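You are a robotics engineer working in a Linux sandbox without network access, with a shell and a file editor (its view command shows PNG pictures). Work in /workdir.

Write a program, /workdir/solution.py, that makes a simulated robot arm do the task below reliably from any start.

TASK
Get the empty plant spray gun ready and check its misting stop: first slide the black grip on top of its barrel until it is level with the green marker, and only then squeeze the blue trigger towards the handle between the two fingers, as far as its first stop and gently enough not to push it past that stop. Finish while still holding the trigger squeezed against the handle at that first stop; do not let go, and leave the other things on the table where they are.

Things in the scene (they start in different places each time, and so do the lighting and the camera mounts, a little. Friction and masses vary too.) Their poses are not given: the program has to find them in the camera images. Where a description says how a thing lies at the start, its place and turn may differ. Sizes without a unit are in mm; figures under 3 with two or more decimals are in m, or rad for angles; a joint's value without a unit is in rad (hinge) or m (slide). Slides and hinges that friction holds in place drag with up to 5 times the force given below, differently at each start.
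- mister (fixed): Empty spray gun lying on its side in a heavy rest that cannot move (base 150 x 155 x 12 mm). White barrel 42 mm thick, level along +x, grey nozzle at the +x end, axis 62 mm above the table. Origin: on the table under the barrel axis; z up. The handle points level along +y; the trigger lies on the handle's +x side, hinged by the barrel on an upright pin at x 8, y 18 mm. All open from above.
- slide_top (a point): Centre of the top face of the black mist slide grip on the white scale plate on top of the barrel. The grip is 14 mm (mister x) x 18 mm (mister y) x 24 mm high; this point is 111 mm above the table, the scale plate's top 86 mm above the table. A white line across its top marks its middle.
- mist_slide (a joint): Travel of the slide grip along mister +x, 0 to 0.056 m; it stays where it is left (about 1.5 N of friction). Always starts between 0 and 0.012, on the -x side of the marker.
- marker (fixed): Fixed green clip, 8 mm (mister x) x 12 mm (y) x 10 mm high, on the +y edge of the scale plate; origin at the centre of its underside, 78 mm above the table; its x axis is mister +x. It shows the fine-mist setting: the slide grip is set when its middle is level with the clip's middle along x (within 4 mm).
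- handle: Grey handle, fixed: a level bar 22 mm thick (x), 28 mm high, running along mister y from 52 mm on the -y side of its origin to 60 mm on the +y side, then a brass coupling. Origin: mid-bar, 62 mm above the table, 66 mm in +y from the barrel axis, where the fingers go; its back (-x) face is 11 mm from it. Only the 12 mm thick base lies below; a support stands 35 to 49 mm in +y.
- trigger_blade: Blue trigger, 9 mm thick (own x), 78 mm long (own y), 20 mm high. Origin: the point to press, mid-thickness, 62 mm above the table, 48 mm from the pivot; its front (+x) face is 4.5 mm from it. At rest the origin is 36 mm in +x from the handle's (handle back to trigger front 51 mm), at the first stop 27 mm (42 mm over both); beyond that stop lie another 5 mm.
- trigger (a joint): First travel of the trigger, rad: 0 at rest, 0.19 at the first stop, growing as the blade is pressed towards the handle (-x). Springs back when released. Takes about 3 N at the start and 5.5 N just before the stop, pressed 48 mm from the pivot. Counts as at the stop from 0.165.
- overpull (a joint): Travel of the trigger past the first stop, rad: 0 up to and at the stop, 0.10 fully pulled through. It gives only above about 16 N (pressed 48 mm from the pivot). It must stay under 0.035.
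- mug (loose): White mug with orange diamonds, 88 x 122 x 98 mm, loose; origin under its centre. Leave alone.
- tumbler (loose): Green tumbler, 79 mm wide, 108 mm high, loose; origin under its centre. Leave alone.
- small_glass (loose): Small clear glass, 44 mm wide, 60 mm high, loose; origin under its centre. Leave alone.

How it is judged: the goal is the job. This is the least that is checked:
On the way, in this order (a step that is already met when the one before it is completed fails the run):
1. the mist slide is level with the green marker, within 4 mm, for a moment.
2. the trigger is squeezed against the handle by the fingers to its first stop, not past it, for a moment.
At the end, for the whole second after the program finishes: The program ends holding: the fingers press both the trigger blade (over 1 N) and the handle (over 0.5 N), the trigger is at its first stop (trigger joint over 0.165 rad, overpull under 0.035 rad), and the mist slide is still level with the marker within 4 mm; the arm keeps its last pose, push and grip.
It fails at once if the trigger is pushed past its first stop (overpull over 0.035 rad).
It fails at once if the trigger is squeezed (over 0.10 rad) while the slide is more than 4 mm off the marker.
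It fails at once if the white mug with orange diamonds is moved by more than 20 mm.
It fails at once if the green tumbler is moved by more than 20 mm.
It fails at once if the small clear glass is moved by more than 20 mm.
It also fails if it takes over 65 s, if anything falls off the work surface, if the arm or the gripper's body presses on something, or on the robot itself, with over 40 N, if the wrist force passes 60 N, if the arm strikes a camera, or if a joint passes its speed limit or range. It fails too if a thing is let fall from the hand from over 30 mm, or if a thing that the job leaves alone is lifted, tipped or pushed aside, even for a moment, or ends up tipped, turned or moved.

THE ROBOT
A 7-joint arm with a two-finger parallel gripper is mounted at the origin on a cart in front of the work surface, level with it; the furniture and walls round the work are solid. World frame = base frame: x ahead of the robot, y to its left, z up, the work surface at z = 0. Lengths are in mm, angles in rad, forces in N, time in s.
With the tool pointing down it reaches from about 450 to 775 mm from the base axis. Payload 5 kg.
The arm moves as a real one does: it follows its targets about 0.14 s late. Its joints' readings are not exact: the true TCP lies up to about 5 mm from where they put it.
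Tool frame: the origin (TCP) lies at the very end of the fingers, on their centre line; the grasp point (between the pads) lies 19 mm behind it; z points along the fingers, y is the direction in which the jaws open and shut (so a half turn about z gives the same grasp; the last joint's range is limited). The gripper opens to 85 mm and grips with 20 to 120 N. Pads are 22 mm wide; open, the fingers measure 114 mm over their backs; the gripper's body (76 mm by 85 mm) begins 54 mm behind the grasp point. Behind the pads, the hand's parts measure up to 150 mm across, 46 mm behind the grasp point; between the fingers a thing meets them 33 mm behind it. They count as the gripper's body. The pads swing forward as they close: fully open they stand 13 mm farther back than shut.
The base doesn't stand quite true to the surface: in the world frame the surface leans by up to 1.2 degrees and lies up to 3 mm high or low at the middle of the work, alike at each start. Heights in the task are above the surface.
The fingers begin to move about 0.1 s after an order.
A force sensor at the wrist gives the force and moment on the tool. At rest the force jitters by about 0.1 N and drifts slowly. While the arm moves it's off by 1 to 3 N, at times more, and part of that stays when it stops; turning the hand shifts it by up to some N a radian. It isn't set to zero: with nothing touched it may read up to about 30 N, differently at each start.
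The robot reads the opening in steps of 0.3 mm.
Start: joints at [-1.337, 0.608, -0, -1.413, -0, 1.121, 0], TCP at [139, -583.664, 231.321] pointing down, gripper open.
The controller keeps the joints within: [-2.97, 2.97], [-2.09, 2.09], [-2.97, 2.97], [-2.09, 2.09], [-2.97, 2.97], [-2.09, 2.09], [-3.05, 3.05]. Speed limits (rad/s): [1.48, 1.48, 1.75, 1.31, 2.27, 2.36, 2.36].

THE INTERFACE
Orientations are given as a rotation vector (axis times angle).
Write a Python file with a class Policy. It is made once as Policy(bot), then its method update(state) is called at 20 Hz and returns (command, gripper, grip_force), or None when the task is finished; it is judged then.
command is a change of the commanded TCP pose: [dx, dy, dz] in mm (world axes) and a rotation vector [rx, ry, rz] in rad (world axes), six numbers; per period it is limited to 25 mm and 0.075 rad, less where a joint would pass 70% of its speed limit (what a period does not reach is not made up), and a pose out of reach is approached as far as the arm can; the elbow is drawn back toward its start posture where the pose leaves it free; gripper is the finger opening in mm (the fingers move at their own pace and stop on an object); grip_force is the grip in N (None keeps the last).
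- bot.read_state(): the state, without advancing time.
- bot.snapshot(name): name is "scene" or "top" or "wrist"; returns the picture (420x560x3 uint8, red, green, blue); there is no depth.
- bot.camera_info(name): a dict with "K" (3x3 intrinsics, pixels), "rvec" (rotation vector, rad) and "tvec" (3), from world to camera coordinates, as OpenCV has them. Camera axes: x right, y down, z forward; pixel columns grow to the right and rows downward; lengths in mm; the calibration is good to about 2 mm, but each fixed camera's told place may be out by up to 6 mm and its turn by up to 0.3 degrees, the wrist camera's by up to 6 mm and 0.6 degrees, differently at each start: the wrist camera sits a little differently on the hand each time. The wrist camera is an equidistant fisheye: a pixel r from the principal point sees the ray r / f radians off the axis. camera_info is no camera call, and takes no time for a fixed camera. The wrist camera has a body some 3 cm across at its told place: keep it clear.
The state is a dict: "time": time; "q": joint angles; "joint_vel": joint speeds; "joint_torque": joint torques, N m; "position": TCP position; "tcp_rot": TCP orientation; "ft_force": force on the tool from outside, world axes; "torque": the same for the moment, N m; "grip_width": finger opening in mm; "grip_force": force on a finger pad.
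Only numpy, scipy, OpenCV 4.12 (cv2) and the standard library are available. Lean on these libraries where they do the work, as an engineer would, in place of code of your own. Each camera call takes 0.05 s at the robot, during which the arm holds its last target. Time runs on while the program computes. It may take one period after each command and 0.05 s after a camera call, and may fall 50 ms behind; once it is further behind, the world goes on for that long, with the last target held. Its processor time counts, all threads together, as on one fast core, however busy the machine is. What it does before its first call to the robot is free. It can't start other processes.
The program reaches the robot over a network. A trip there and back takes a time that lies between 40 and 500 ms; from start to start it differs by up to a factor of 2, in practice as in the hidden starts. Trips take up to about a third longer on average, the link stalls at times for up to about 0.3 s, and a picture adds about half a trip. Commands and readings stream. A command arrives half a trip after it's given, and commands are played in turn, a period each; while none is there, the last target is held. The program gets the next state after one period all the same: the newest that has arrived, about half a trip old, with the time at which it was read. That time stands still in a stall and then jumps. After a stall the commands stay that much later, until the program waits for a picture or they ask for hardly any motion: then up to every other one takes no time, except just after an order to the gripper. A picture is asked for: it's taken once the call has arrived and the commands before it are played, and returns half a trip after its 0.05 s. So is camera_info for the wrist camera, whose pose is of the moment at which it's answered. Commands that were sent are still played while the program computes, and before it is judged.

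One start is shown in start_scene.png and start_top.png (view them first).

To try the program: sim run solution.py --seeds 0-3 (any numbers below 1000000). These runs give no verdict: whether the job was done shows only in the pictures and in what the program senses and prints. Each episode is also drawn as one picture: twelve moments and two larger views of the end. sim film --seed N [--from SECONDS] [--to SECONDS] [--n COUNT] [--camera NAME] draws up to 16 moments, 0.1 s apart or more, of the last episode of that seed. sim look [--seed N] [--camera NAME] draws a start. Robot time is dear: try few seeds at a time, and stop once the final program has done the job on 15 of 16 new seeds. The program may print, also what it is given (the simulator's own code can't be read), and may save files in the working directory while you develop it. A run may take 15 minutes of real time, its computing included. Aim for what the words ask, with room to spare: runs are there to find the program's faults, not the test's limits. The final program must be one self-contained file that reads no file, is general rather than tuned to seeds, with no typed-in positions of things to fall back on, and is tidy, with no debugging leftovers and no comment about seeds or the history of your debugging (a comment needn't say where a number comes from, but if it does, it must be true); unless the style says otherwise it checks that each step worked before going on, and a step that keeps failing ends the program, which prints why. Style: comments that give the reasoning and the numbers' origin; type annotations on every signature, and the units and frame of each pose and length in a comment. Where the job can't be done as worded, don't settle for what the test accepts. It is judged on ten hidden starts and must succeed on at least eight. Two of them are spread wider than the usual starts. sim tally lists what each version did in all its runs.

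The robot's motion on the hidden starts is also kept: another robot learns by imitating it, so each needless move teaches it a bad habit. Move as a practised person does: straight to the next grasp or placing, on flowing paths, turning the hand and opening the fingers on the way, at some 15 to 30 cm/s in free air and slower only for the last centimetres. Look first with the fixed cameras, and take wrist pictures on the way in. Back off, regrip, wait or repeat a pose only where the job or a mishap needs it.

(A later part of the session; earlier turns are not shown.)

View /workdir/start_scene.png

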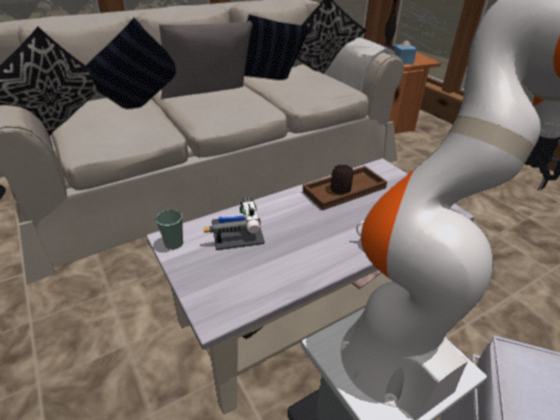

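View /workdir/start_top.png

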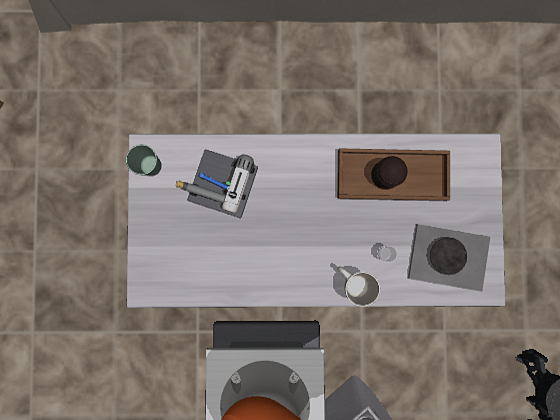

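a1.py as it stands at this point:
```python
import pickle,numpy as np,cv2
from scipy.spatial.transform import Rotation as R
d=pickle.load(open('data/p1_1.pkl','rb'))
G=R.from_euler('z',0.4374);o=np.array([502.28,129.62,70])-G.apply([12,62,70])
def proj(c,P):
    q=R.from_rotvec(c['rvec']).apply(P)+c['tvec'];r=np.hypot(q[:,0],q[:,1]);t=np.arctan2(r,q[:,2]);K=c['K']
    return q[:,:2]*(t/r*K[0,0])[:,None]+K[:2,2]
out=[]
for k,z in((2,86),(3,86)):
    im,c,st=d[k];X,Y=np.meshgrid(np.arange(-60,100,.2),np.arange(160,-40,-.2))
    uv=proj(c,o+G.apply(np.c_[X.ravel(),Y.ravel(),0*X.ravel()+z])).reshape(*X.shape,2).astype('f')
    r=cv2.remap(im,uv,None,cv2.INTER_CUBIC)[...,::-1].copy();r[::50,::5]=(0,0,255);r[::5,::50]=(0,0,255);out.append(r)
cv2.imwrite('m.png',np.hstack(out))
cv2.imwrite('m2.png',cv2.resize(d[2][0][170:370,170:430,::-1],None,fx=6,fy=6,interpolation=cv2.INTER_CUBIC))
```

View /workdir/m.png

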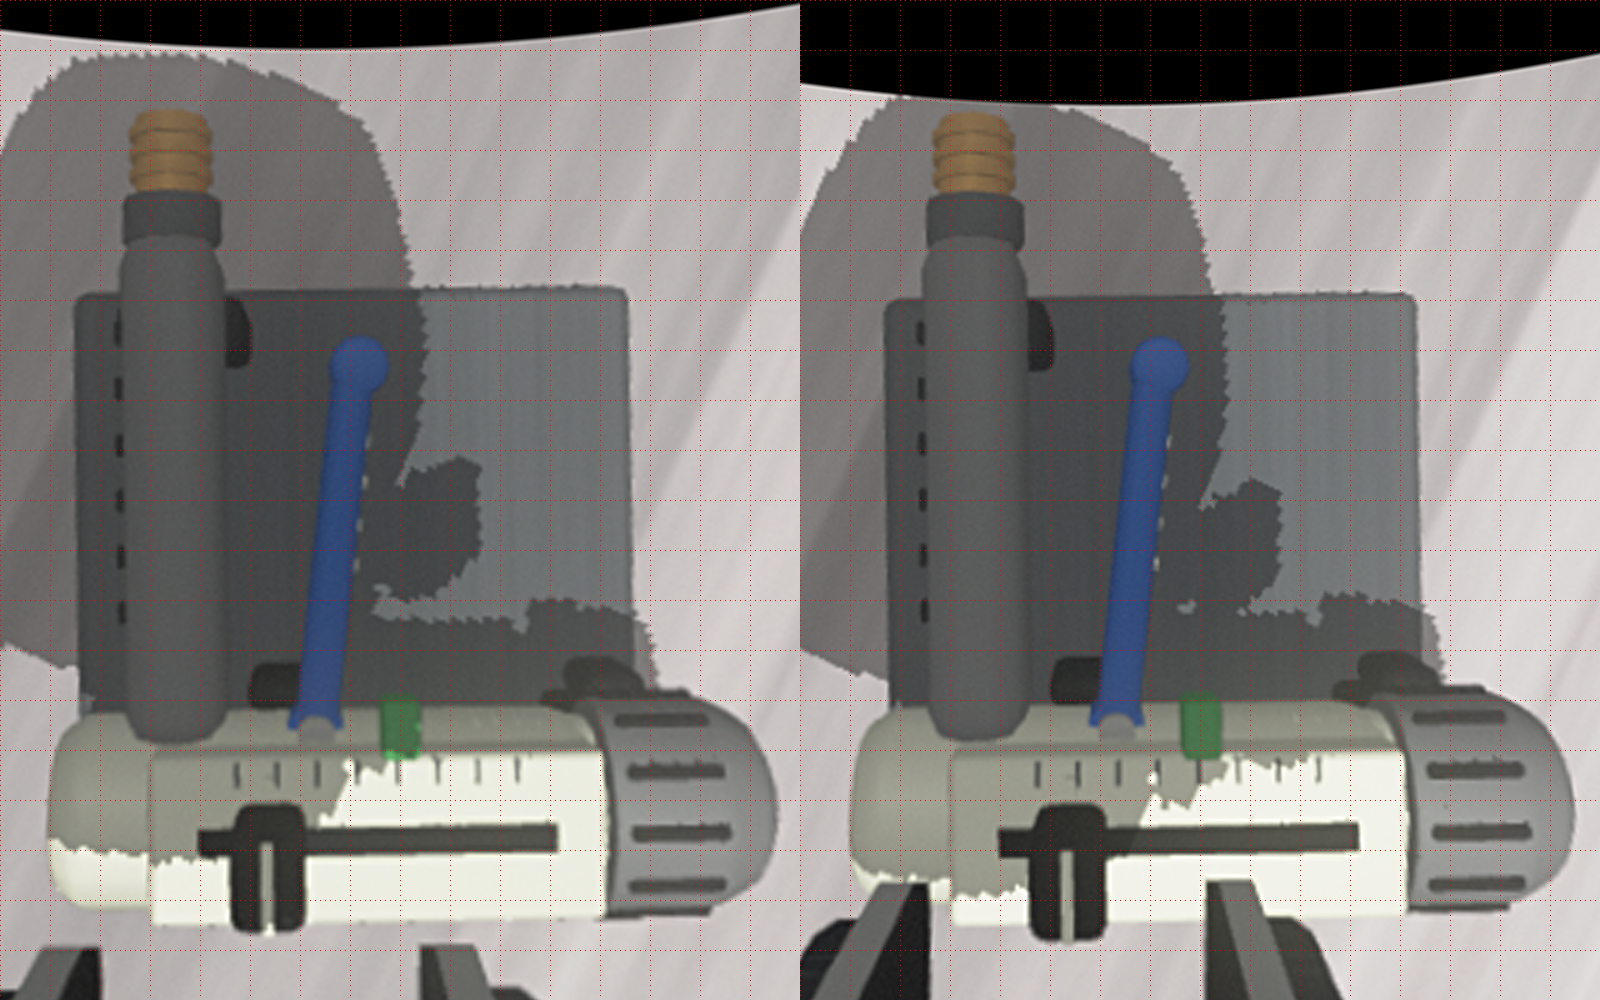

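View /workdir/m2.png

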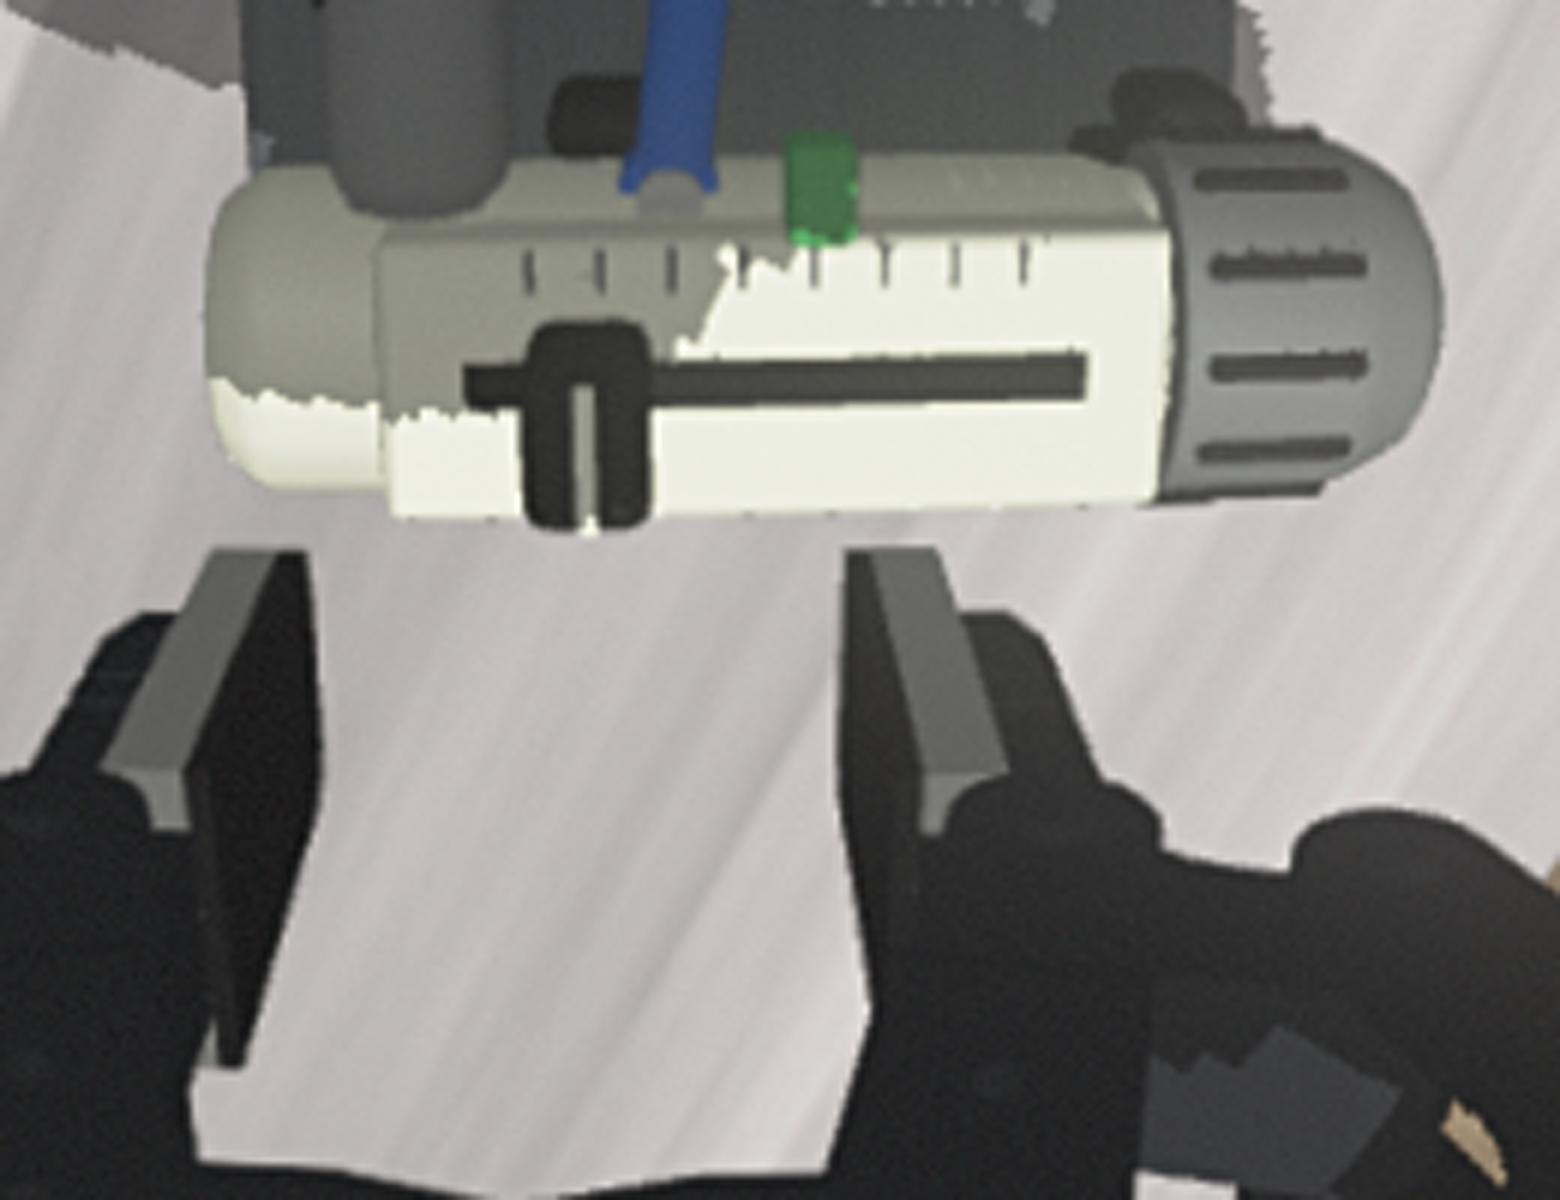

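```bash
cd /workdir; cat > solution.py <<'E'
"""Set the spray gun's mist slide to the marker, then hold its trigger at the first stop.

The top camera finds the gun roughly. One wrist picture on the way in locates the gun, slide
and marker relative to the finger pads. The slide is pinched, moved and checked in a second
picture. The trigger is then squeezed by feel.

Lengths are in mm, angles in rad, forces in N and times in s. Frames:
  world  the robot's base frame;
  gun    the task's mister frame: x along the barrel, y along the handle, z up from the table;
  tool   origin at the TCP, z along the fingers, y across the jaws, camera on the +x side.
"""
from __future__ import annotations

from dataclasses import dataclass
from typing import Any, Generator, Iterator

import cv2
import numpy as np
from numpy.typing import ArrayLike
from scipy.interpolate import BSpline
from scipy.ndimage import map_coordinates
from scipy.optimize import least_squares
from scipy.spatial.transform import Rotation

# TCP step (mm and rad, world axes), finger opening (mm), grip force (N).
Command = tuple[np.ndarray, float, float]
# Lower and upper OpenCV HSV bounds.
Colour = tuple[tuple[int, int, int], tuple[int, int, int]]

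# The gun (mm, gun frame), from the task's description.
PLATE_Z = 86.0
SLIDE_TOP_Z = 111.0
SLIDE_THICKNESS = 14.0
MARKER_Z = 84.0  # middle of what shows of the clip, which spans 78 to 88
HANDLE_Y = 66.0  # where the fingers go

# The gun (mm, gun frame), measured in wrist pictures.
SLOT_END = np.array([56.0, 0.0, PLATE_Z])  # nozzle end of the black slot in the scale plate
SLIDE_RANGE = (-8.0, 48.0)  # x of the first and last scale mark: the slide's 56 mm of travel
BLADE_MIDDLE = np.array([13.6, 62.0, 66.0])  # centroid of the visible blue, trigger at rest
BLADE_TIP = np.array([17.8, 99.5, 68.0])  # far end of its outline
BLADE_HEADING = np.pi / 2 - 0.12  # rad from gun x, pivot to tip
HANDLE_BACK_X = -33.0

# Hue and saturation hold in the hand's shadow, so the brightness bounds are wide.
BLUE: Colour = ((100, 105, 45), (122, 255, 255))
GREEN: Colour = ((52, 85, 45), (80, 255, 255))

# Motion.
PERIOD = 0.05
TRAVEL_SPEED = 300.0  # mm/s in free air
NEAR_SPEED = 150.0  # mm/s round the gun
SLIDE_SPEED = 60.0  # mm/s with the slide in the fingers
TURN_SPEED = 1.3  # rad/s, under the interface's 0.075 rad a period
GRIP_FORCE = 20.0  # the least the gripper offers

# The slide step.
LOOK_Z = 165.0  # mm, gun frame: from this TCP height the fingers hide none of the gun
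PINCH_Z = 97.0  # mm, gun frame: 14 mm of pad on the grip, fingertips 11 mm above the plate
SLIDE_OPENING = 40.0  # mm: 13 mm clear on each side of the grip
SLIDE_TOLERANCE = 1.5  # mm, well inside the 4 mm asked for
TRIES = 3

#SQUEEZE_CONSTANTS

class StepFailed(Exception):
    """A step did not work; the message says why."""


@dataclass
class Pose:
    """A frame's orientation and origin (mm) in its parent frame."""

    rot: Rotation
    pos: np.ndarray

    def apply(self, points: ArrayLike) -> np.ndarray:
        """Points (mm) of this frame, expressed in the parent frame."""
        return np.asarray(points, float) @ self.rot.as_matrix().T + self.pos

    def inv(self) -> Pose:
        """The parent frame's pose in this frame."""
        return Pose(self.rot.inv(), -self.rot.inv().apply(self.pos))

    def __mul__(self, child: Pose) -> Pose:
        return Pose(self.rot * child.rot, self.apply(child.pos))

    @property
    def yaw(self) -> float:
        """Heading of the x axis about the parent's z axis."""
        return heading(self.rot.apply([1.0, 0.0, 0.0]))


def upright(pos: ArrayLike, yaw: float) -> Pose:
    """A frame with z up, its origin at pos (mm, world)."""
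    return Pose(Rotation.from_euler("z", yaw), np.asarray(pos, float))


def heading(vector: np.ndarray) -> float:
    """Direction of a vector about the z axis."""
    return float(np.arctan2(vector[1], vector[0]))


def wrap(angle: float) -> float:
    """The same angle between -pi and pi."""
    return (angle + np.pi) % (2 * np.pi) - np.pi


def tool_pose(state: dict[str, Any]) -> Pose:
    """The measured tool frame in the world."""
    return Pose(Rotation.from_rotvec(state["tcp_rot"]), np.array(state["position"], float))


@dataclass
class Camera:
    """A pinhole or equidistant fisheye camera; its points are in the parent frame of its pose."""

    matrix: np.ndarray
    pose: Pose
    fisheye: bool

    @staticmethod
    def told(info: dict[str, Any], fisheye: bool) -> Camera:
        """The camera in the world frame, as camera_info reports it."""
        world = Pose(Rotation.from_rotvec(info["rvec"]), np.array(info["tvec"], float))
        return Camera(np.array(info["K"], float), world.inv(), fisheye)

    def moved(self, by: Pose) -> Camera:
        """The same camera in another frame, in which its present frame has the pose `by`."""
        return Camera(self.matrix, by * self.pose, self.fisheye)

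    def project(self, points: ArrayLike) -> np.ndarray:
        """Pixels (column, row) of points (mm)."""
        rays = self.pose.inv().apply(points)
        side, depth = rays[..., :2], rays[..., 2:]
        radius = np.linalg.norm(side, axis=-1, keepdims=True) + 1e-9
        scale = np.arctan2(radius, depth) / radius if self.fisheye else 1.0 / depth
        return side * scale * np.diag(self.matrix)[:2] + self.matrix[:2, 2]

    def on_plane(self, pixels: np.ndarray, z: float) -> np.ndarray:
        """Points (mm) where the rays of pixels (n x 2) meet the level plane at height z (mm)."""
        side = (pixels - self.matrix[:2, 2]) / np.diag(self.matrix)[:2]
        if self.fisheye:
            angle = np.linalg.norm(side, axis=1, keepdims=True) + 1e-9
            side *= np.tan(angle) / angle
        rays = np.column_stack([side, np.ones(len(side))]) @ self.pose.rot.as_matrix().T
        return self.pose.pos + rays * (z - self.pose.pos[2]) / rays[:, 2:]


# ---------------------------------------------------------------------------------- vision


def patches(image: np.ndarray, camera: Camera, colour: Colour, z: float) -> list[np.ndarray]:
    """The few largest patches of a colour, largest first, as points (mm) at height z (mm)."""
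    mask = cv2.inRange(cv2.cvtColor(image, cv2.COLOR_RGB2HSV), *colour)
    _, labels, stats, _ = cv2.connectedComponentsWithStats(mask)
    areas = stats[1:, cv2.CC_STAT_AREA]
    return [camera.on_plane(np.argwhere(labels == i + 1)[:, ::-1], z)
            for i in np.argsort(-areas)[:8] if areas[i] >= 3]


def long_axis(points: np.ndarray) -> np.ndarray:
    """Unit vector along a patch; its sign is arbitrary."""
    return np.linalg.eigh(np.cov(points.T))[1][:, -1]


def plan_view(image: np.ndarray, camera: Camera, xs: np.ndarray, ys: np.ndarray,
              z: float) -> np.ndarray:
    """Brightness on a level grid (mm, the camera's parent frame): a row per y, a column per x."""
    grid = np.stack(np.broadcast_arrays(xs[None, :], ys[:, None], z), axis=-1)
    grey = cv2.cvtColor(image, cv2.COLOR_RGB2GRAY).astype(np.float32)
    return cv2.remap(grey, camera.project(grid).astype(np.float32), None, cv2.INTER_LINEAR)


def find_blade(image: np.ndarray, camera: Camera) -> np.ndarray:
    """Points (mm, the camera's parent frame) of the trigger: a thin blue bar some 78 mm long."""
    for points in patches(image, camera, BLUE, BLADE_MIDDLE[2]):
        width, length = sorted(cv2.minAreaRect(points[:, :2].astype(np.float32))[1])
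        if 55 < length < 100 and width < 25:
            return points
    raise StepFailed("the blue trigger is not in sight")


def on_plate_edge(point: np.ndarray) -> bool:
    """Whether a point (mm, gun frame) is where the marker can be: beside the slide's travel."""
    return SLIDE_RANGE[0] < point[0] < SLIDE_RANGE[1] + 10 and 8 < point[1] < 36


def locate_gun(image: np.ndarray, camera: Camera) -> Pose:
    """The gun's rough pose in the world from its trigger; the camera is in the world frame."""
    blade = find_blade(image, camera)
    greens = [points.mean(axis=0) for points in patches(image, camera, GREEN, MARKER_Z)]
    # The blade alone leaves a half turn open: the marker lies by its pivot end.
    for sign in (1, -1):
        gun = upright(blade.mean(axis=0), heading(sign * long_axis(blade)) - BLADE_HEADING)
        gun.pos = gun.apply(-BLADE_MIDDLE)
        if any(on_plate_edge(gun.inv().apply(green)) for green in greens):
            return gun
    raise StepFailed("there is no green marker beside the blue trigger")


def find_slot_end(image: np.ndarray, camera: Camera) -> np.ndarray:
    """The nozzle end of the plate's slot (mm); the camera and the result are in the gun frame."""
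    step = 0.5  # mm a cell, about one pixel
    xs, ys = np.arange(15, 75, step), np.arange(-20, 20, step)
    view = plan_view(image, camera, xs, ys, PLATE_Z)
    # The 6 mm slot has about 0.3 of the plate's brightness beside it; a shadow leaves 0.6.
    plate = cv2.morphologyEx(view, cv2.MORPH_CLOSE, np.ones((21, 1), np.uint8))
    dark = (view < 0.5 * plate).astype(np.uint8)
    # A bar of 3.5 x 25 mm fits into the slot, but into no scale mark or groove of the nozzle.
    slot = cv2.morphologyEx(dark, cv2.MORPH_OPEN, np.ones((7, 51), np.uint8), borderValue=0)
    rows, columns = np.nonzero(slot)
    if not len(rows):
        raise StepFailed("the slot in the scale plate is not in sight")
    end_x = xs[columns.max()] + step / 2
    return np.array([end_x, np.polyval(np.polyfit(xs[columns], ys[rows], 1), end_x), PLATE_Z])


def refine_gun(image: np.ndarray, camera: Camera, rough: Pose) -> Pose:
    """The gun's pose in the world from a wrist picture; the camera is in the world frame.

    The slot's end and the blade's tip are over 100 mm apart, so they fix the yaw and, by their
    apparent distance, the height. The table's lean of about a degree is left out.
    """
    local = camera.moved(rough.inv())
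    blade = find_blade(image, local)
    middle, axis = blade.mean(axis=0), long_axis(blade)
    axis *= np.sign(axis[1])
    tip = middle + axis * ((blade - middle) @ axis).max()
    seen = local.project([find_slot_end(image, local), tip])

    def misfit(guess: np.ndarray) -> np.ndarray:
        landmarks = upright(guess[:3], guess[3]).apply([SLOT_END, BLADE_TIP])
        return (local.project(landmarks) - seen).ravel()

    change = least_squares(misfit, np.zeros(4), method="lm").x
    # The stated errors of the arm and the table add up to about 15 mm.
    if np.linalg.norm(change[:3]) > 18 or abs(change[3]) > 0.08:
        raise StepFailed("the slot and the trigger do not fit the gun's shape")
    return rough * upright(change[:3], change[3])


def find_marker(image: np.ndarray, camera: Camera) -> float:
    """x of the marker's middle (mm); the camera and the result are in the gun frame."""
    for points in patches(image, camera, GREEN, MARKER_Z):
        if on_plate_edge(points.mean(axis=0)) and 5 < np.ptp(points[:, 0]) < 14:
            return float(points[:, 0].mean())
    raise StepFailed("the green marker is not in sight")


def find_slide(image: np.ndarray, camera: Camera) -> float:
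    """x of the white line on the slide (mm); the camera and the result are in the gun frame."""
    step = 0.25  # mm a cell
    flank = round(4.0 / step)  # 4 mm from the line there is black grip on both sides
    xs = np.arange(SLIDE_RANGE[0] - 12, SLIDE_RANGE[1] + 12, step)
    profile = np.median(plan_view(image, camera, xs, np.arange(-6, 6, 0.5), SLIDE_TOP_Z), axis=0)
    beside = np.maximum(profile[:-2 * flank], profile[2 * flank:])
    contrast = profile[flank:-flank] / (beside + 5)
    peak = int(contrast.argmax())
    if contrast[peak] < 1.8:
        raise StepFailed("the white line on the slide is not in sight")
    near = slice(peak, peak + 2 * flank + 1)
    half_height = (profile[peak + flank] + beside[peak]) / 2
    return float(np.average(xs[near], weights=np.maximum(profile[near] - half_height, 0)))


def fit_mount(image: np.ndarray, camera: Camera, opening: float) -> Camera:
    """The wrist camera (tool frame), shifted so that the pads fall where the picture has them.

    Its told place may be 6 mm out. Fitted to the pads, `opening` mm apart, it measures relative
    to the fingers themselves, which also cancels most of the arm's own error.
    """
    # Pad outline (mm, tool frame): the inner edge of each 22 mm wide tip, the inner edge that
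    # runs back along the side away from the camera, and the tip's edge nearest the camera.
    tip_z = -1.5  # half open, the pads have swung back only a little of their 13 mm
    edges, outward = [], []
    for side in (-1, 1):
        y = side * opening / 2
        for start, end, normal in (([10, y, tip_z], [-10, y, tip_z], [-side, 0]),
                                   ([-11, y, tip_z - 2], [-11, y, tip_z - 25], [-side, 0]),
                                   ([11, y + side, tip_z], [11, y + 5 * side, tip_z], [0, -1])):
            edges.extend(np.linspace(start, end, 8))
            outward.extend([normal] * 8)  # in the picture: (column, row)
    outline, normals = np.array(edges), np.array(outward, float)
    grey = cv2.GaussianBlur(cv2.cvtColor(image, cv2.COLOR_RGB2GRAY).astype(np.float32), (0, 0), 0.7)

    def brightness(pixels: np.ndarray) -> np.ndarray:
        return map_coordinates(grey, [pixels[..., 1], pixels[..., 0]], order=1)

    # Coarse: the shift, on a 1.25 mm grid, that puts dark inside and light outside the outline.
    shifts = np.mgrid[-7.5:7.6:1.25, -7.5:7.6:1.25, -7.5:7.6:2.5].reshape(3, -1).T
    pixels = camera.project(outline - shifts[:, None])
    ratio = (brightness(pixels + 2 * normals) + 10) / (brightness(pixels - 2 * normals) + 10)
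    best = int(np.minimum(ratio, 2.0).mean(axis=1).argmax())
    # Fine: fit to the steepest rise in brightness within 4 pixels of each outline point.
    offsets = np.arange(-4, 4.01, 0.1)
    across = pixels[best] + offsets[:, None, None] * normals
    rise = brightness(across + normals) - brightness(across - normals)
    seen = pixels[best] + offsets[rise.argmax(axis=0), None] * normals

    def misfit(shift: np.ndarray) -> np.ndarray:
        return ((camera.project(outline - shift) - seen) * normals).sum(axis=1)

    fit = least_squares(misfit, shifts[best], loss="soft_l1", f_scale=0.5, xtol=1e-3)
    if np.median(np.abs(fit.fun)) > 1.0:
        raise StepFailed("the finger pads cannot be made out in the wrist picture")
    return camera.moved(Pose(Rotation.identity(), fit.x))
E
cat > a2.py <<'E'
import pickle,time,sys
from solution import *
np.set_printoptions(precision=2,suppress=True)
d=pickle.load(open('data/p1_1.pkl','rb'))
g=locate_gun(d[0][0],Camera.told(d[0][1],False));print(g.pos,g.yaw)
for im,c,st in d[1:]:
    t=time.process_time()
    T=tool_pose(st);m0=Camera.told(c,True).moved(T.inv())
    try:
        m=fit_mount(im,m0,st['grip_width']);print('mount',m.pose.pos-m0.pose.pos,st['grip_width'])
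        if st['grip_width']>39 and st['grip_width']<41:M=m
        cam=M.moved(T);r=locate_gun(im,cam);g=refine_gun(im,cam,r);l=cam.moved(g.inv())
        print(r.pos,r.yaw,g.pos,g.yaw,find_slide(im,l),find_marker(im,l),time.process_time()-t)
        print('  brass',patches(im,l,((12,110,70),(28,255,255)),62)[0].mean(0),'blade',find_blade(im,l).mean(0),patches(im,l,GREEN,84)[0].mean(0))
        if im is d[2][0]:
            o=[]
            for z in(86,62):
                v=plan_view(im,l,np.arange(-60,100,.2),np.arange(160,-40,-.2),z);v=cv2.cvtColor(v.astype('u1'),8);v[::50,::5]=(0,0,255);v[::5,::50]=(0,0,255);o.append(v)
            cv2.imwrite('m.png',np.hstack(o))
    except StepFailed as e:print(e)
E
python3 a2.py
```

View /workdir/m.png

```text
[516.69  68.09   0.  ] 0.4427663322851596
mount [3.46 4.07 3.67] 40.04
[517.76  64.19   0.  ] 0.44144655338402994 [516.45  65.3    2.8 ] 0.43041762939268585 0.6270212589335011 25.667317672796173 0.032418371
  brass [-173.23 -113.     62.  ] blade [13.6 60.7 66. ] [25.67 21.06 84.  ]
mount [3.55 4.08 3.57] 40.04
[517.87  64.44   0.  ] 0.43916081467740464 [516.3   65.92   2.46] 0.42718322581814505 0.9187418797823698 25.983123536004385 0.02905976599999993
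  brass [-23.9  133.11  62.  ] blade [13.61 60.29 66.  ] [25.98 20.64 84.  ]
mount [3.73 4.09 3.63] 40.04
[517.9   64.52   0.  ] 0.4380748689747964 [516.65  66.43   2.23] 0.43047980495710936 0.606497305414058 25.45301097350488 0.02679299299999993
  brass [-23.61 135.71  62.  ] blade [13.41 59.97 66.  ] [25.45 21.33 84.  ]
mount [1.55 3.84 6.62] 13.860000000000001
[519.16  64.83   0.  ] 0.4427642944257833 [517.75  67.27   1.85] 0.4263497708602683 0.6357007648866967 25.335327845507678 0.025870443000000076
  brass [-26.15 140.22  62.  ] blade [13.24 59.53 66.  ] [25.34 21.04 84.  ]
mount [3.81 4.25 9.6 ] 69.91600000000001
there is no green marker beside the blue trigger
```

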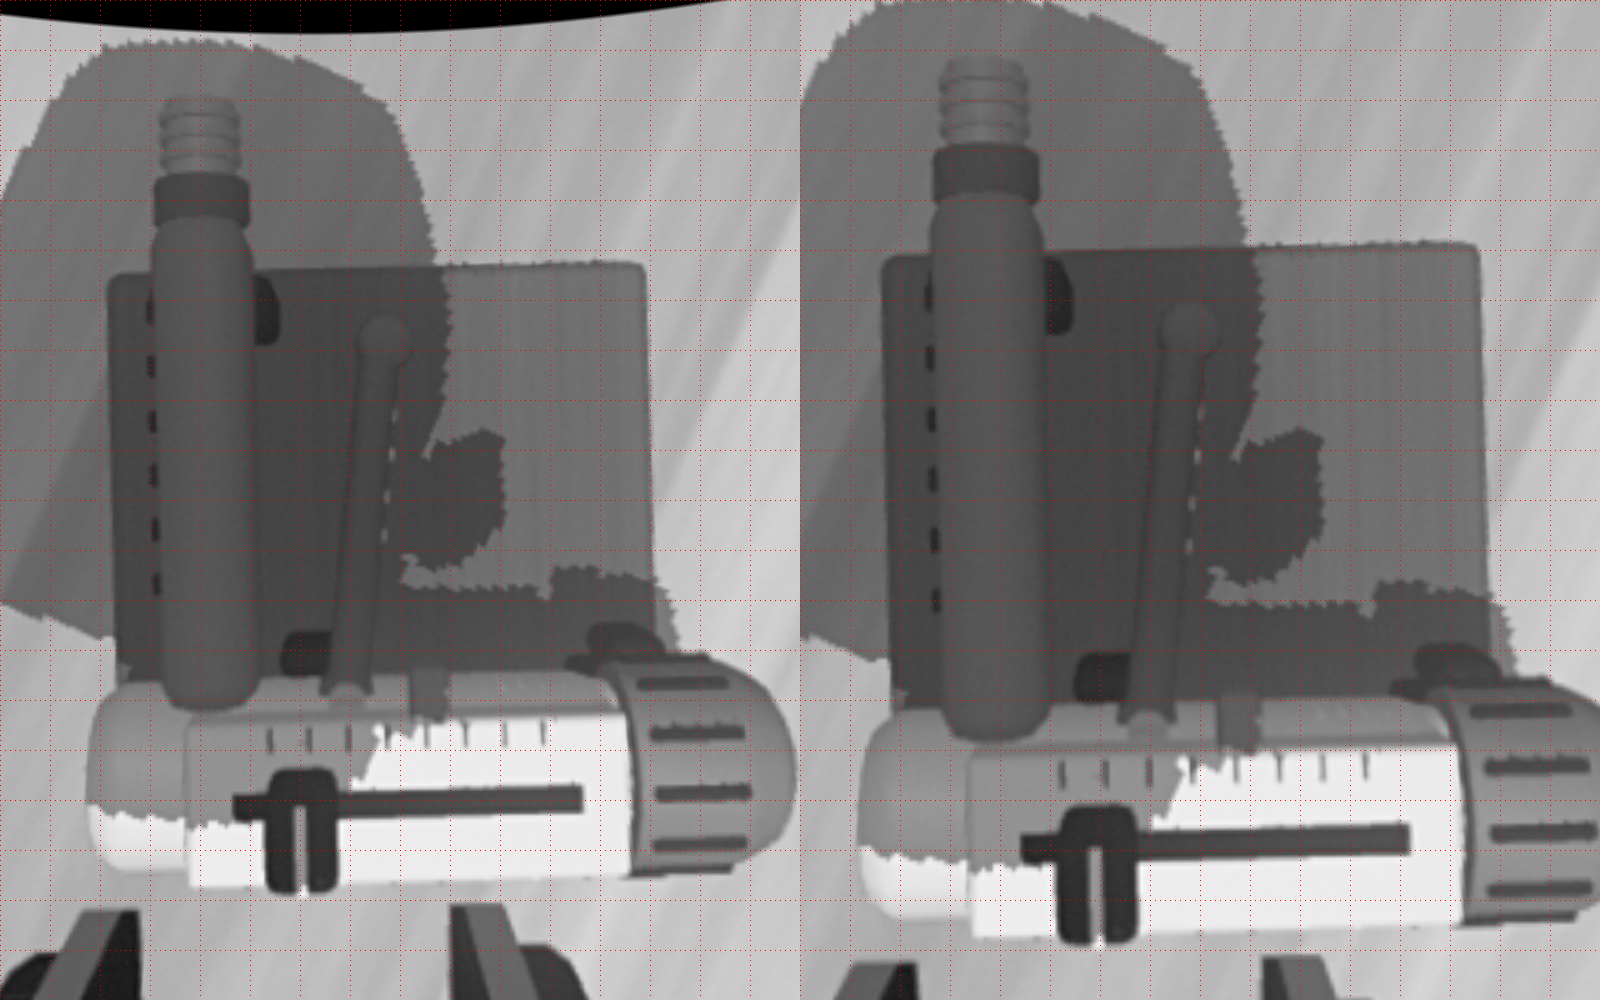

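```bash
cd /workdir; cat > a3.py <<'E'
import pickle
from solution import *
np.set_printoptions(precision=2,suppress=True)
d=pickle.load(open('data/p1_1.pkl','rb'))
obs=[];Ts=[]
m0=Camera.told(d[2][1],True).moved(tool_pose(d[2][2]).inv());M=fit_mount(d[2][0],m0,40.04)
for im,c,st in d[1:5]:
    T=tool_pose(st);cam=M.moved(T);g=refine_gun(im,cam,locate_gun(im,cam));l=cam.moved(g.inv())
    b=find_blade(im,l);mid,ax=b.mean(0),long_axis(b);ax*=np.sign(ax[1]);tip=mid+ax*((b-mid)@ax).max()
    # subpixel slot centre line
    ys=np.arange(-8,8,.1);xs=np.arange(14,52,.5);v=plan_view(im,l,xs,ys,86);yc=[]
    for col in v.T:
        lo=col.min();k=col.argmin();a=ys[:k][col[:k]>(col[:15].mean()+lo)/2].max();bb=ys[k:][col[k:]>(col[-15:].mean()+lo)/2].min();yc.append((a+bb)/2)
    pf=np.polyfit(xs,yc,1);print('slot slope',pf[0],'blade',np.pi/2-heading(ax)+pf[0])
    obs.append(l.project([find_slot_end(im,l),tip,patches(im,l,GREEN,84)[0].mean(0)]));Ts.append(T)
def f(p):
    m=Camera(M.matrix,Pose(Rotation.from_rotvec(p[9:12])*M.pose.rot,M.pose.pos),True)
    return np.r_[np.ravel([m.moved(g.inv()*T).project(p[:9].reshape(3,3))-o for T,o in zip(Ts,obs)]),p[9:]*30]
r=least_squares(f,np.r_[SLOT_END,BLADE_TIP,25,21,84,0,0,0]);print(r.x[:9].reshape(3,3),r.x[9:]*57.3,np.abs(r.fun).max())
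# pad tip gap
for k in(2,4,5):
    im,c,st=d[k];w=st['grip_width'];zt=-(56.8-np.sqrt(3266-(w/2-6)**2))
    ys=np.arange(-50,50,.05);v=plan_view(im,M,np.arange(-6,6,.5),ys,zt).mean(1);gr=np.gradient(cv2.GaussianBlur(v,(0,0),5).ravel())
    a=np.abs(ys+w/2)<2.5;b=np.abs(ys-w/2)<2.5
    print(w,zt,ys[a][gr[a].argmax()],ys[b][gr[b].argmin()])
E
python3 a3.py
```

```text
slot slope 0.026898154477101748 blade 0.13514164290885555
slot slope 0.030117566643882335 blade 0.13813997778462273
slot slope 0.028098427887901477 blade 0.14044308617927978
slot slope 0.024794258373205667 blade 0.12832486066351542
[[ 57.16  -0.35  81.5 ]
 [ 17.59 101.73  60.63]
 [ 26.    20.91  78.86]] [-0.36  0.39 -0.22] 0.5741486073623889
40.04 -1.3974765917652405 -19.650000000001725 19.799999999996032
13.860000000000001 0.3413606768337303 -6.90000000000245 7.149999999996751
69.91600000000001 -7.531001268546163 -34.40000000000089 34.549999999995194
```

```bash
cd /workdir; sed -i 's/\[17.8, 99.5, 68.0\]/[19.0, 103.5, 65.0]/; s/\[13.6, 62.0, 66.0\]/[13.5, 63.0, 65.0]/; s|np.pi / 2 - 0.12 |np.pi / 2 - 0.13 |' solution.py; sed -i 's/for z in(86,62)/for z in(86,68)/' a2.py; python3 a2.py
cp solution.py vision_part.py
cat > motion_part.py <<'E'


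# ---------------------------------------------------------------------------------- motion


def smooth_path(corners: np.ndarray) -> tuple[np.ndarray, np.ndarray]:
    """Points (mm) along a curve that rounds off the inner corners, and their arc lengths (mm)."""
    degree = min(2, len(corners) - 1)
    knots = np.pad(np.linspace(0, 1, len(corners) - degree + 1), degree, mode="edge")
    points = BSpline(knots, corners, degree)(np.linspace(0, 1, 200))
    return points, np.r_[0, np.linalg.norm(np.diff(points, axis=0), axis=1).cumsum()]


def progress(full_speed_time: float, ramp_time: float) -> np.ndarray:
    """Share of a move that is done after each period, easing in and out over ramp_time."""
    cruise = np.ones(max(1, int(np.ceil(full_speed_time / PERIOD))))
    speed = np.convolve(cruise, np.hanning(round(ramp_time / PERIOD) + 2)[1:-1])
    return speed.cumsum() / speed.sum()


class Policy:
    """Runs the job as a generator that yields one command a period."""

    def __init__(self, bot: Any) -> None:
        self.bot = bot
        told = Camera.told(bot.camera_info("wrist"), fisheye=True)
        self.state: dict[str, Any] = bot.read_state()
        self.target = tool_pose(self.state)  # commanded tool pose, world
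        self.opening = 85.0  # commanded finger opening, mm
        self.wrist = told.moved(self.target.inv())  # wrist camera, tool frame
        self.gun: Pose  # gun frame in the world, once it has been seen
        self.commands = self.job()

    def update(self, state: dict[str, Any]) -> Command | None:
        """The next command, or None when the job is finished or has failed."""
        self.state = state
        try:
            return next(self.commands, None)
        except StepFailed as failure:
            print(f"Stopped: {failure}.")
            return None

    def job(self) -> Iterator[Command]:
        """The steps in order; the trigger is not touched until the slide is seen to be set."""
        self.look_from_above()
        yield from self.fly_to_gun()
        slide_x, marker_x = yield from self.look_closely()
        yield from self.set_slide(slide_x, marker_x)
        yield from self.reach_round_trigger()
        yield from self.squeeze()

    def step_to(self, target: Pose, opening: float) -> Command:
        """The command that takes the tool to target (world) and the fingers to opening (mm)."""
        step = np.r_[target.pos - self.target.pos, (target.rot * self.target.rot.inv()).as_rotvec()]
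        self.target, self.opening = target, float(opening)
        return step, self.opening, GRIP_FORCE

    def hold(self, duration: float = PERIOD) -> Iterator[Command]:
        """Keep the present targets."""
        for _ in range(round(duration / PERIOD)):
            yield self.step_to(self.target, self.opening)

    def here(self) -> np.ndarray:
        """The commanded TCP position (mm, gun frame)."""
        return self.gun.inv().apply(self.target.pos)

    def move(self, corners: ArrayLike, speed: float, opening: float | None = None,
             fingers_during: tuple[float, float] = (0.0, 1.0),
             ramp_time: float = 0.4) -> Iterator[Command]:
        """One flowing move at speed (mm/s), past the corners (mm, gun frame) to the last one.

        On the way the hand turns to its working attitude: pointing down, jaws along the barrel,
        camera on the handle's side. The fingers go to opening (mm) during the given shares of
        the move's time.
        """
        start, start_opening = self.target, self.opening
        openings = (start_opening, start_opening if opening is None else opening)
        points, lengths = smooth_path(np.vstack([start.pos, self.gun.apply(corners)]))
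        # Turn the shorter way as the last joint sees it, that is, apart from the base's swing.
        swing = wrap(heading(points[-1]) - heading(start.pos))
        turn = swing + wrap(self.gun.yaw + np.pi / 2 - start.yaw - swing)
        shares = progress(max(lengths[-1] / speed, abs(turn) / TURN_SPEED), ramp_time)
        for count, share in enumerate(shares, 1):
            pos = np.array([np.interp(share * lengths[-1], lengths, axis) for axis in points.T])
            yield self.step_to(Pose(Rotation.from_euler("z", share * turn) * start.rot, pos),
                               np.interp(count / len(shares), fingers_during, openings))

    def wrist_picture(self) -> tuple[np.ndarray, Pose]:
        """A wrist picture and the tool's pose (world) when it was taken."""
        image = self.bot.snapshot("wrist")
        self.state = self.bot.read_state()
        return image, tool_pose(self.state)

    def look_from_above(self) -> None:
        """Find the gun with the top camera, to about a centimetre."""
        camera = Camera.told(self.bot.camera_info("top"), fisheye=False)
        for tries_left in reversed(range(TRIES)):
            try:
                self.gun = locate_gun(self.bot.snapshot("top"), camera)
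                return
            except StepFailed:
                if not tries_left:
                    raise

    def fly_to_gun(self) -> Iterator[Command]:
        """Swing over to above the slide, sinking only towards the end."""
        start, goal = self.target.pos, self.gun.apply([0.0, 0.0, LOOK_Z])  # mm, world
        # Bow the path outwards: a straight line would pass inside the arm's 450 mm inner reach.
        bow = (start + goal) / 2
        bow[:2] *= max(1.0, 560.0 / np.linalg.norm(bow[:2]))
        bow[2] = start[2]
        yield from self.move(self.gun.inv().apply([bow, goal]), TRAVEL_SPEED, SLIDE_OPENING,
                             (0.3, 0.8), ramp_time=0.7)

    def look_closely(self) -> Generator[Command, None, tuple[float, float]]:
        """Refine the gun's pose; returns x of the slide and of the marker (mm, gun frame)."""
        for tries_left in reversed(range(TRIES)):
            yield from self.hold(0.15)  # the arm follows 0.14 s late
            image, tool = self.wrist_picture()
            try:
                mount = fit_mount(image, self.wrist, self.state["grip_width"])
                camera = mount.moved(tool)
                self.gun = refine_gun(image, camera, locate_gun(image, camera))
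                camera = camera.moved(self.gun.inv())
                places = find_slide(image, camera), find_marker(image, camera)
                self.wrist = mount
                return places
            except StepFailed:
                if not tries_left:
                    raise
            # A step aside changes both the shadows and what lies behind the pads.
            yield from self.move([self.here() + [15.0, -10.0, 10.0]], NEAR_SPEED)

    def set_slide(self, slide_x: float, marker_x: float) -> Iterator[Command]:
        """Pinch the slide at slide_x and bring it level with marker_x (mm, gun frame)."""
        # The jaws close along the slide's travel, so the grip centres itself under the TCP.
        yield from self.move([[slide_x, 0.0, SLIDE_TOP_Z + 25], [slide_x, 0.0, PINCH_Z]],
                             NEAR_SPEED, SLIDE_THICKNESS + 12, (0.6, 1.0), ramp_time=0.5)
        for opening in np.linspace(self.opening, SLIDE_THICKNESS - 4, 6)[1:]:
            yield self.step_to(self.target, opening)
        yield from self.hold(0.1)  # the fingers start 0.1 s after an order
        to_go = marker_x - slide_x
        for _ in range(TRIES):
            yield from self.move([self.here() + [to_go, 0.0, 0.0]], SLIDE_SPEED, ramp_time=0.3)
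            yield from self.hold(0.15)
            image, tool = self.wrist_picture()
            if abs(self.state["grip_width"] - SLIDE_THICKNESS) > 3:
                raise StepFailed("the slide is not between the fingers")
            camera = self.wrist.moved(self.gun.inv() * tool)
            to_go = find_marker(image, camera) - find_slide(image, camera)
            if abs(to_go) < SLIDE_TOLERANCE:
                print(f"Slide set, {abs(to_go):.1f} mm from the marker.")
                return
        raise StepFailed(f"the slide stays {abs(to_go):.1f} mm from the marker")

    def reach_round_trigger(self) -> Iterator[Command]:
        """Let go of the slide and lower the open fingers round the handle and the trigger."""
        yield self.step_to(self.target, SLIDE_THICKNESS + 12)
        yield from self.hold(0.1)
        # The open jaws leave the slide sideways, over the marker, and sink beyond the barrel.
        x = self.here()[0]
        corners = [[x, 35.0, PINCH_Z + 15], [SQUEEZE_X, HANDLE_Y, PINCH_Z + 10],
                   [SQUEEZE_X, HANDLE_Y, 65.0], [SQUEEZE_X, HANDLE_Y, SQUEEZE_Z]]
        yield from self.move(corners, NEAR_SPEED, TRIGGER_OPENING, (0.0, 0.35), ramp_time=0.5)

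E
cat > consts.py <<'E'
STOP_OPENING = 43.0
SQUEEZE_X = HANDLE_BACK_X + STOP_OPENING / 2
SQUEEZE_Z = 46.0
TRIGGER_OPENING = 74.0

E
cat > squeeze_part.py <<'E'
    def squeeze(self):
        yield from self.hold(0.8)
        ex=self.gun.rot.apply([1,0,0]);f0=self.state['ft_force']@ex
        for w in np.arange(74,47,-.5): yield self.step_to(self.target,w)
        for w in np.arange(47,34,-.07):
            yield self.step_to(self.target,w)
            if self.state['grip_force']>11 or abs(self.state['ft_force']@ex-f0)>12:break
        yield from self.hold(1)
        for d in (.8,-1.6,.8):
            yield from self.move([self.here()+[d,0,0]],1.5)
            yield from self.hold(.7)
E
cat > dbg_part.py <<'E'

import pickle as _pk
_P=Policy
class _Bot:
    def __init__(s,b): s.b=b;s.pics=[]
    def read_state(s): return s.b.read_state()
    def camera_info(s,n):
        c=s.b.camera_info(n);s.pics.append(('info_'+n,c,None));return c
    def snapshot(s,n):
        im=s.b.snapshot(n);s.pics.append((n,im,s.b.read_state()));return im
class Policy(_P):
    def __init__(s,bot):
        super().__init__(_Bot(bot));s.log=[];s.extra=0;s.m0=s.wrist.pose.pos.copy()
    def update(s,st):
        c=None if s.extra else super().update(st)
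        g=s.commands.gi_yieldfrom
        s.log.append((g.__name__ if g else 'end',st,s.target.pos.copy(),s.opening))
        if c is None:
            s.extra+=1
            if s.extra<30: return s.step_to(s.target,s.opening)
            s.bot.snapshot('wrist')
            n=f'data/r_{int(s.gun.pos[0])}_{int(s.gun.pos[1])}.pkl'
            print(n,'gun',s.gun.pos.round(1),round(s.gun.yaw,3),'mount',(s.wrist.pose.pos-s.m0).round(1))
            _pk.dump(dict(log=s.log,pics=s.bot.pics,gun=(s.gun.pos,s.gun.yaw),wrist=(s.wrist.matrix,s.wrist.pose.rot.as_rotvec(),s.wrist.pose.pos)),open(n,'wb'))
        return c
E
cat > build.sh <<'E'
python3 - <<'P'
s=open('vision_part.py').read().replace('#SQUEEZE_CONSTANTS\n',open('consts.py').read())+open('motion_part.py').read()+open('squeeze_part.py').read()
open('solution.py','w').write(s);open('dbg.py','w').write(s+open('dbg_part.py').read())
P
E
cat > show.py <<'E'
import sys,pickle
from solution import *
np.set_printoptions(precision=2,suppress=True,floatmode='fixed')
d=pickle.load(open(sys.argv[1],'rb'));g=upright(*d['gun']);k=int(sys.argv[2]);f0=None
for i,(n,st,p,w) in enumerate(d['log']):
    if n in('fly_to_gun','look_closely'):continue
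    if f0 is None:f0=st['ft_force']
    if len(sys.argv)>3 and n not in sys.argv[3:]:continue
    if i%k==0:print(n[:5],f"{st['time']:.2f}",g.inv().apply(p),g.inv().apply(st['position']),f"w {w:.2f} {st['grip_width']:.2f} g {st['grip_force']:.2f}",g.rot.inv().apply(st['ft_force']-f0))
E
sh build.sh; sim run dbg.py --seeds 1
```

View /workdir/m.png

```text
[517.88  67.47   0.  ] 0.45276633228515945
mount [3.46 4.07 3.67] 40.04
[518.94  63.44   0.  ] 0.4514465533840301 [519.41  62.91  -5.69] 0.45486541879554704 -1.2410148959881835 25.042252593556764 0.0389695080000001
  brass [-182.75 -110.35   62.  ] blade [13.62 63.41 65.  ] [25.04 22.3  84.  ]
mount [3.55 4.08 3.57] 40.04
[519.05  63.68   0.  ] 0.4491608146774047 [519.21  63.57  -3.89] 0.45110284647791243 -0.9184768399586407 25.36679276169748 0.040433885000000114
  brass [-23.11 138.65  62.  ] blade [13.62 62.94 65.  ] [25.37 21.87 84.  ]
mount [3.73 4.09 3.63] 40.04
[519.09  63.76   0.  ] 0.4480748689747962 [519.12  64.08  -3.61] 0.4500065966300755 -0.8905134618820522 25.187299653987726 0.03279235299999983
  brass [-22.99 141.12  62.  ] blade [13.56 62.48 65.  ] [25.19 22.43 84.  ]
mount [1.55 3.84 6.62] 13.860000000000001
[520.14  63.98   0.  ] 0.45276429442578303 [519.18  64.16  -3.03] 0.45236498669226394 -1.0338433499693596 25.111867969914965 0.033918541000000024
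  brass [-24.3  145.89  62.  ] blade [13.62 62.24 65.  ] [25.11 22.48 84.  ]
mount [3.81 4.25 9.6 ] 69.91600000000001
there is no green marker beside the blue trigger
seed 1: ran (25.44 s)
  peaks (forces smoothed over 0.04 s; joint_speed as a share of its limit): {'wrist_N': 34.81, 'joint_speed': 0.36}
  printed:
    Slide set, 0.9 mm from the marker.
    data/r_519_63.pkl gun [519.3  63.5  -3.4] 0.452 mount [3.5 4.1 3.6]
seed 1 drawn, picture: /workdir/pics/film_3_1.png
1 run
```

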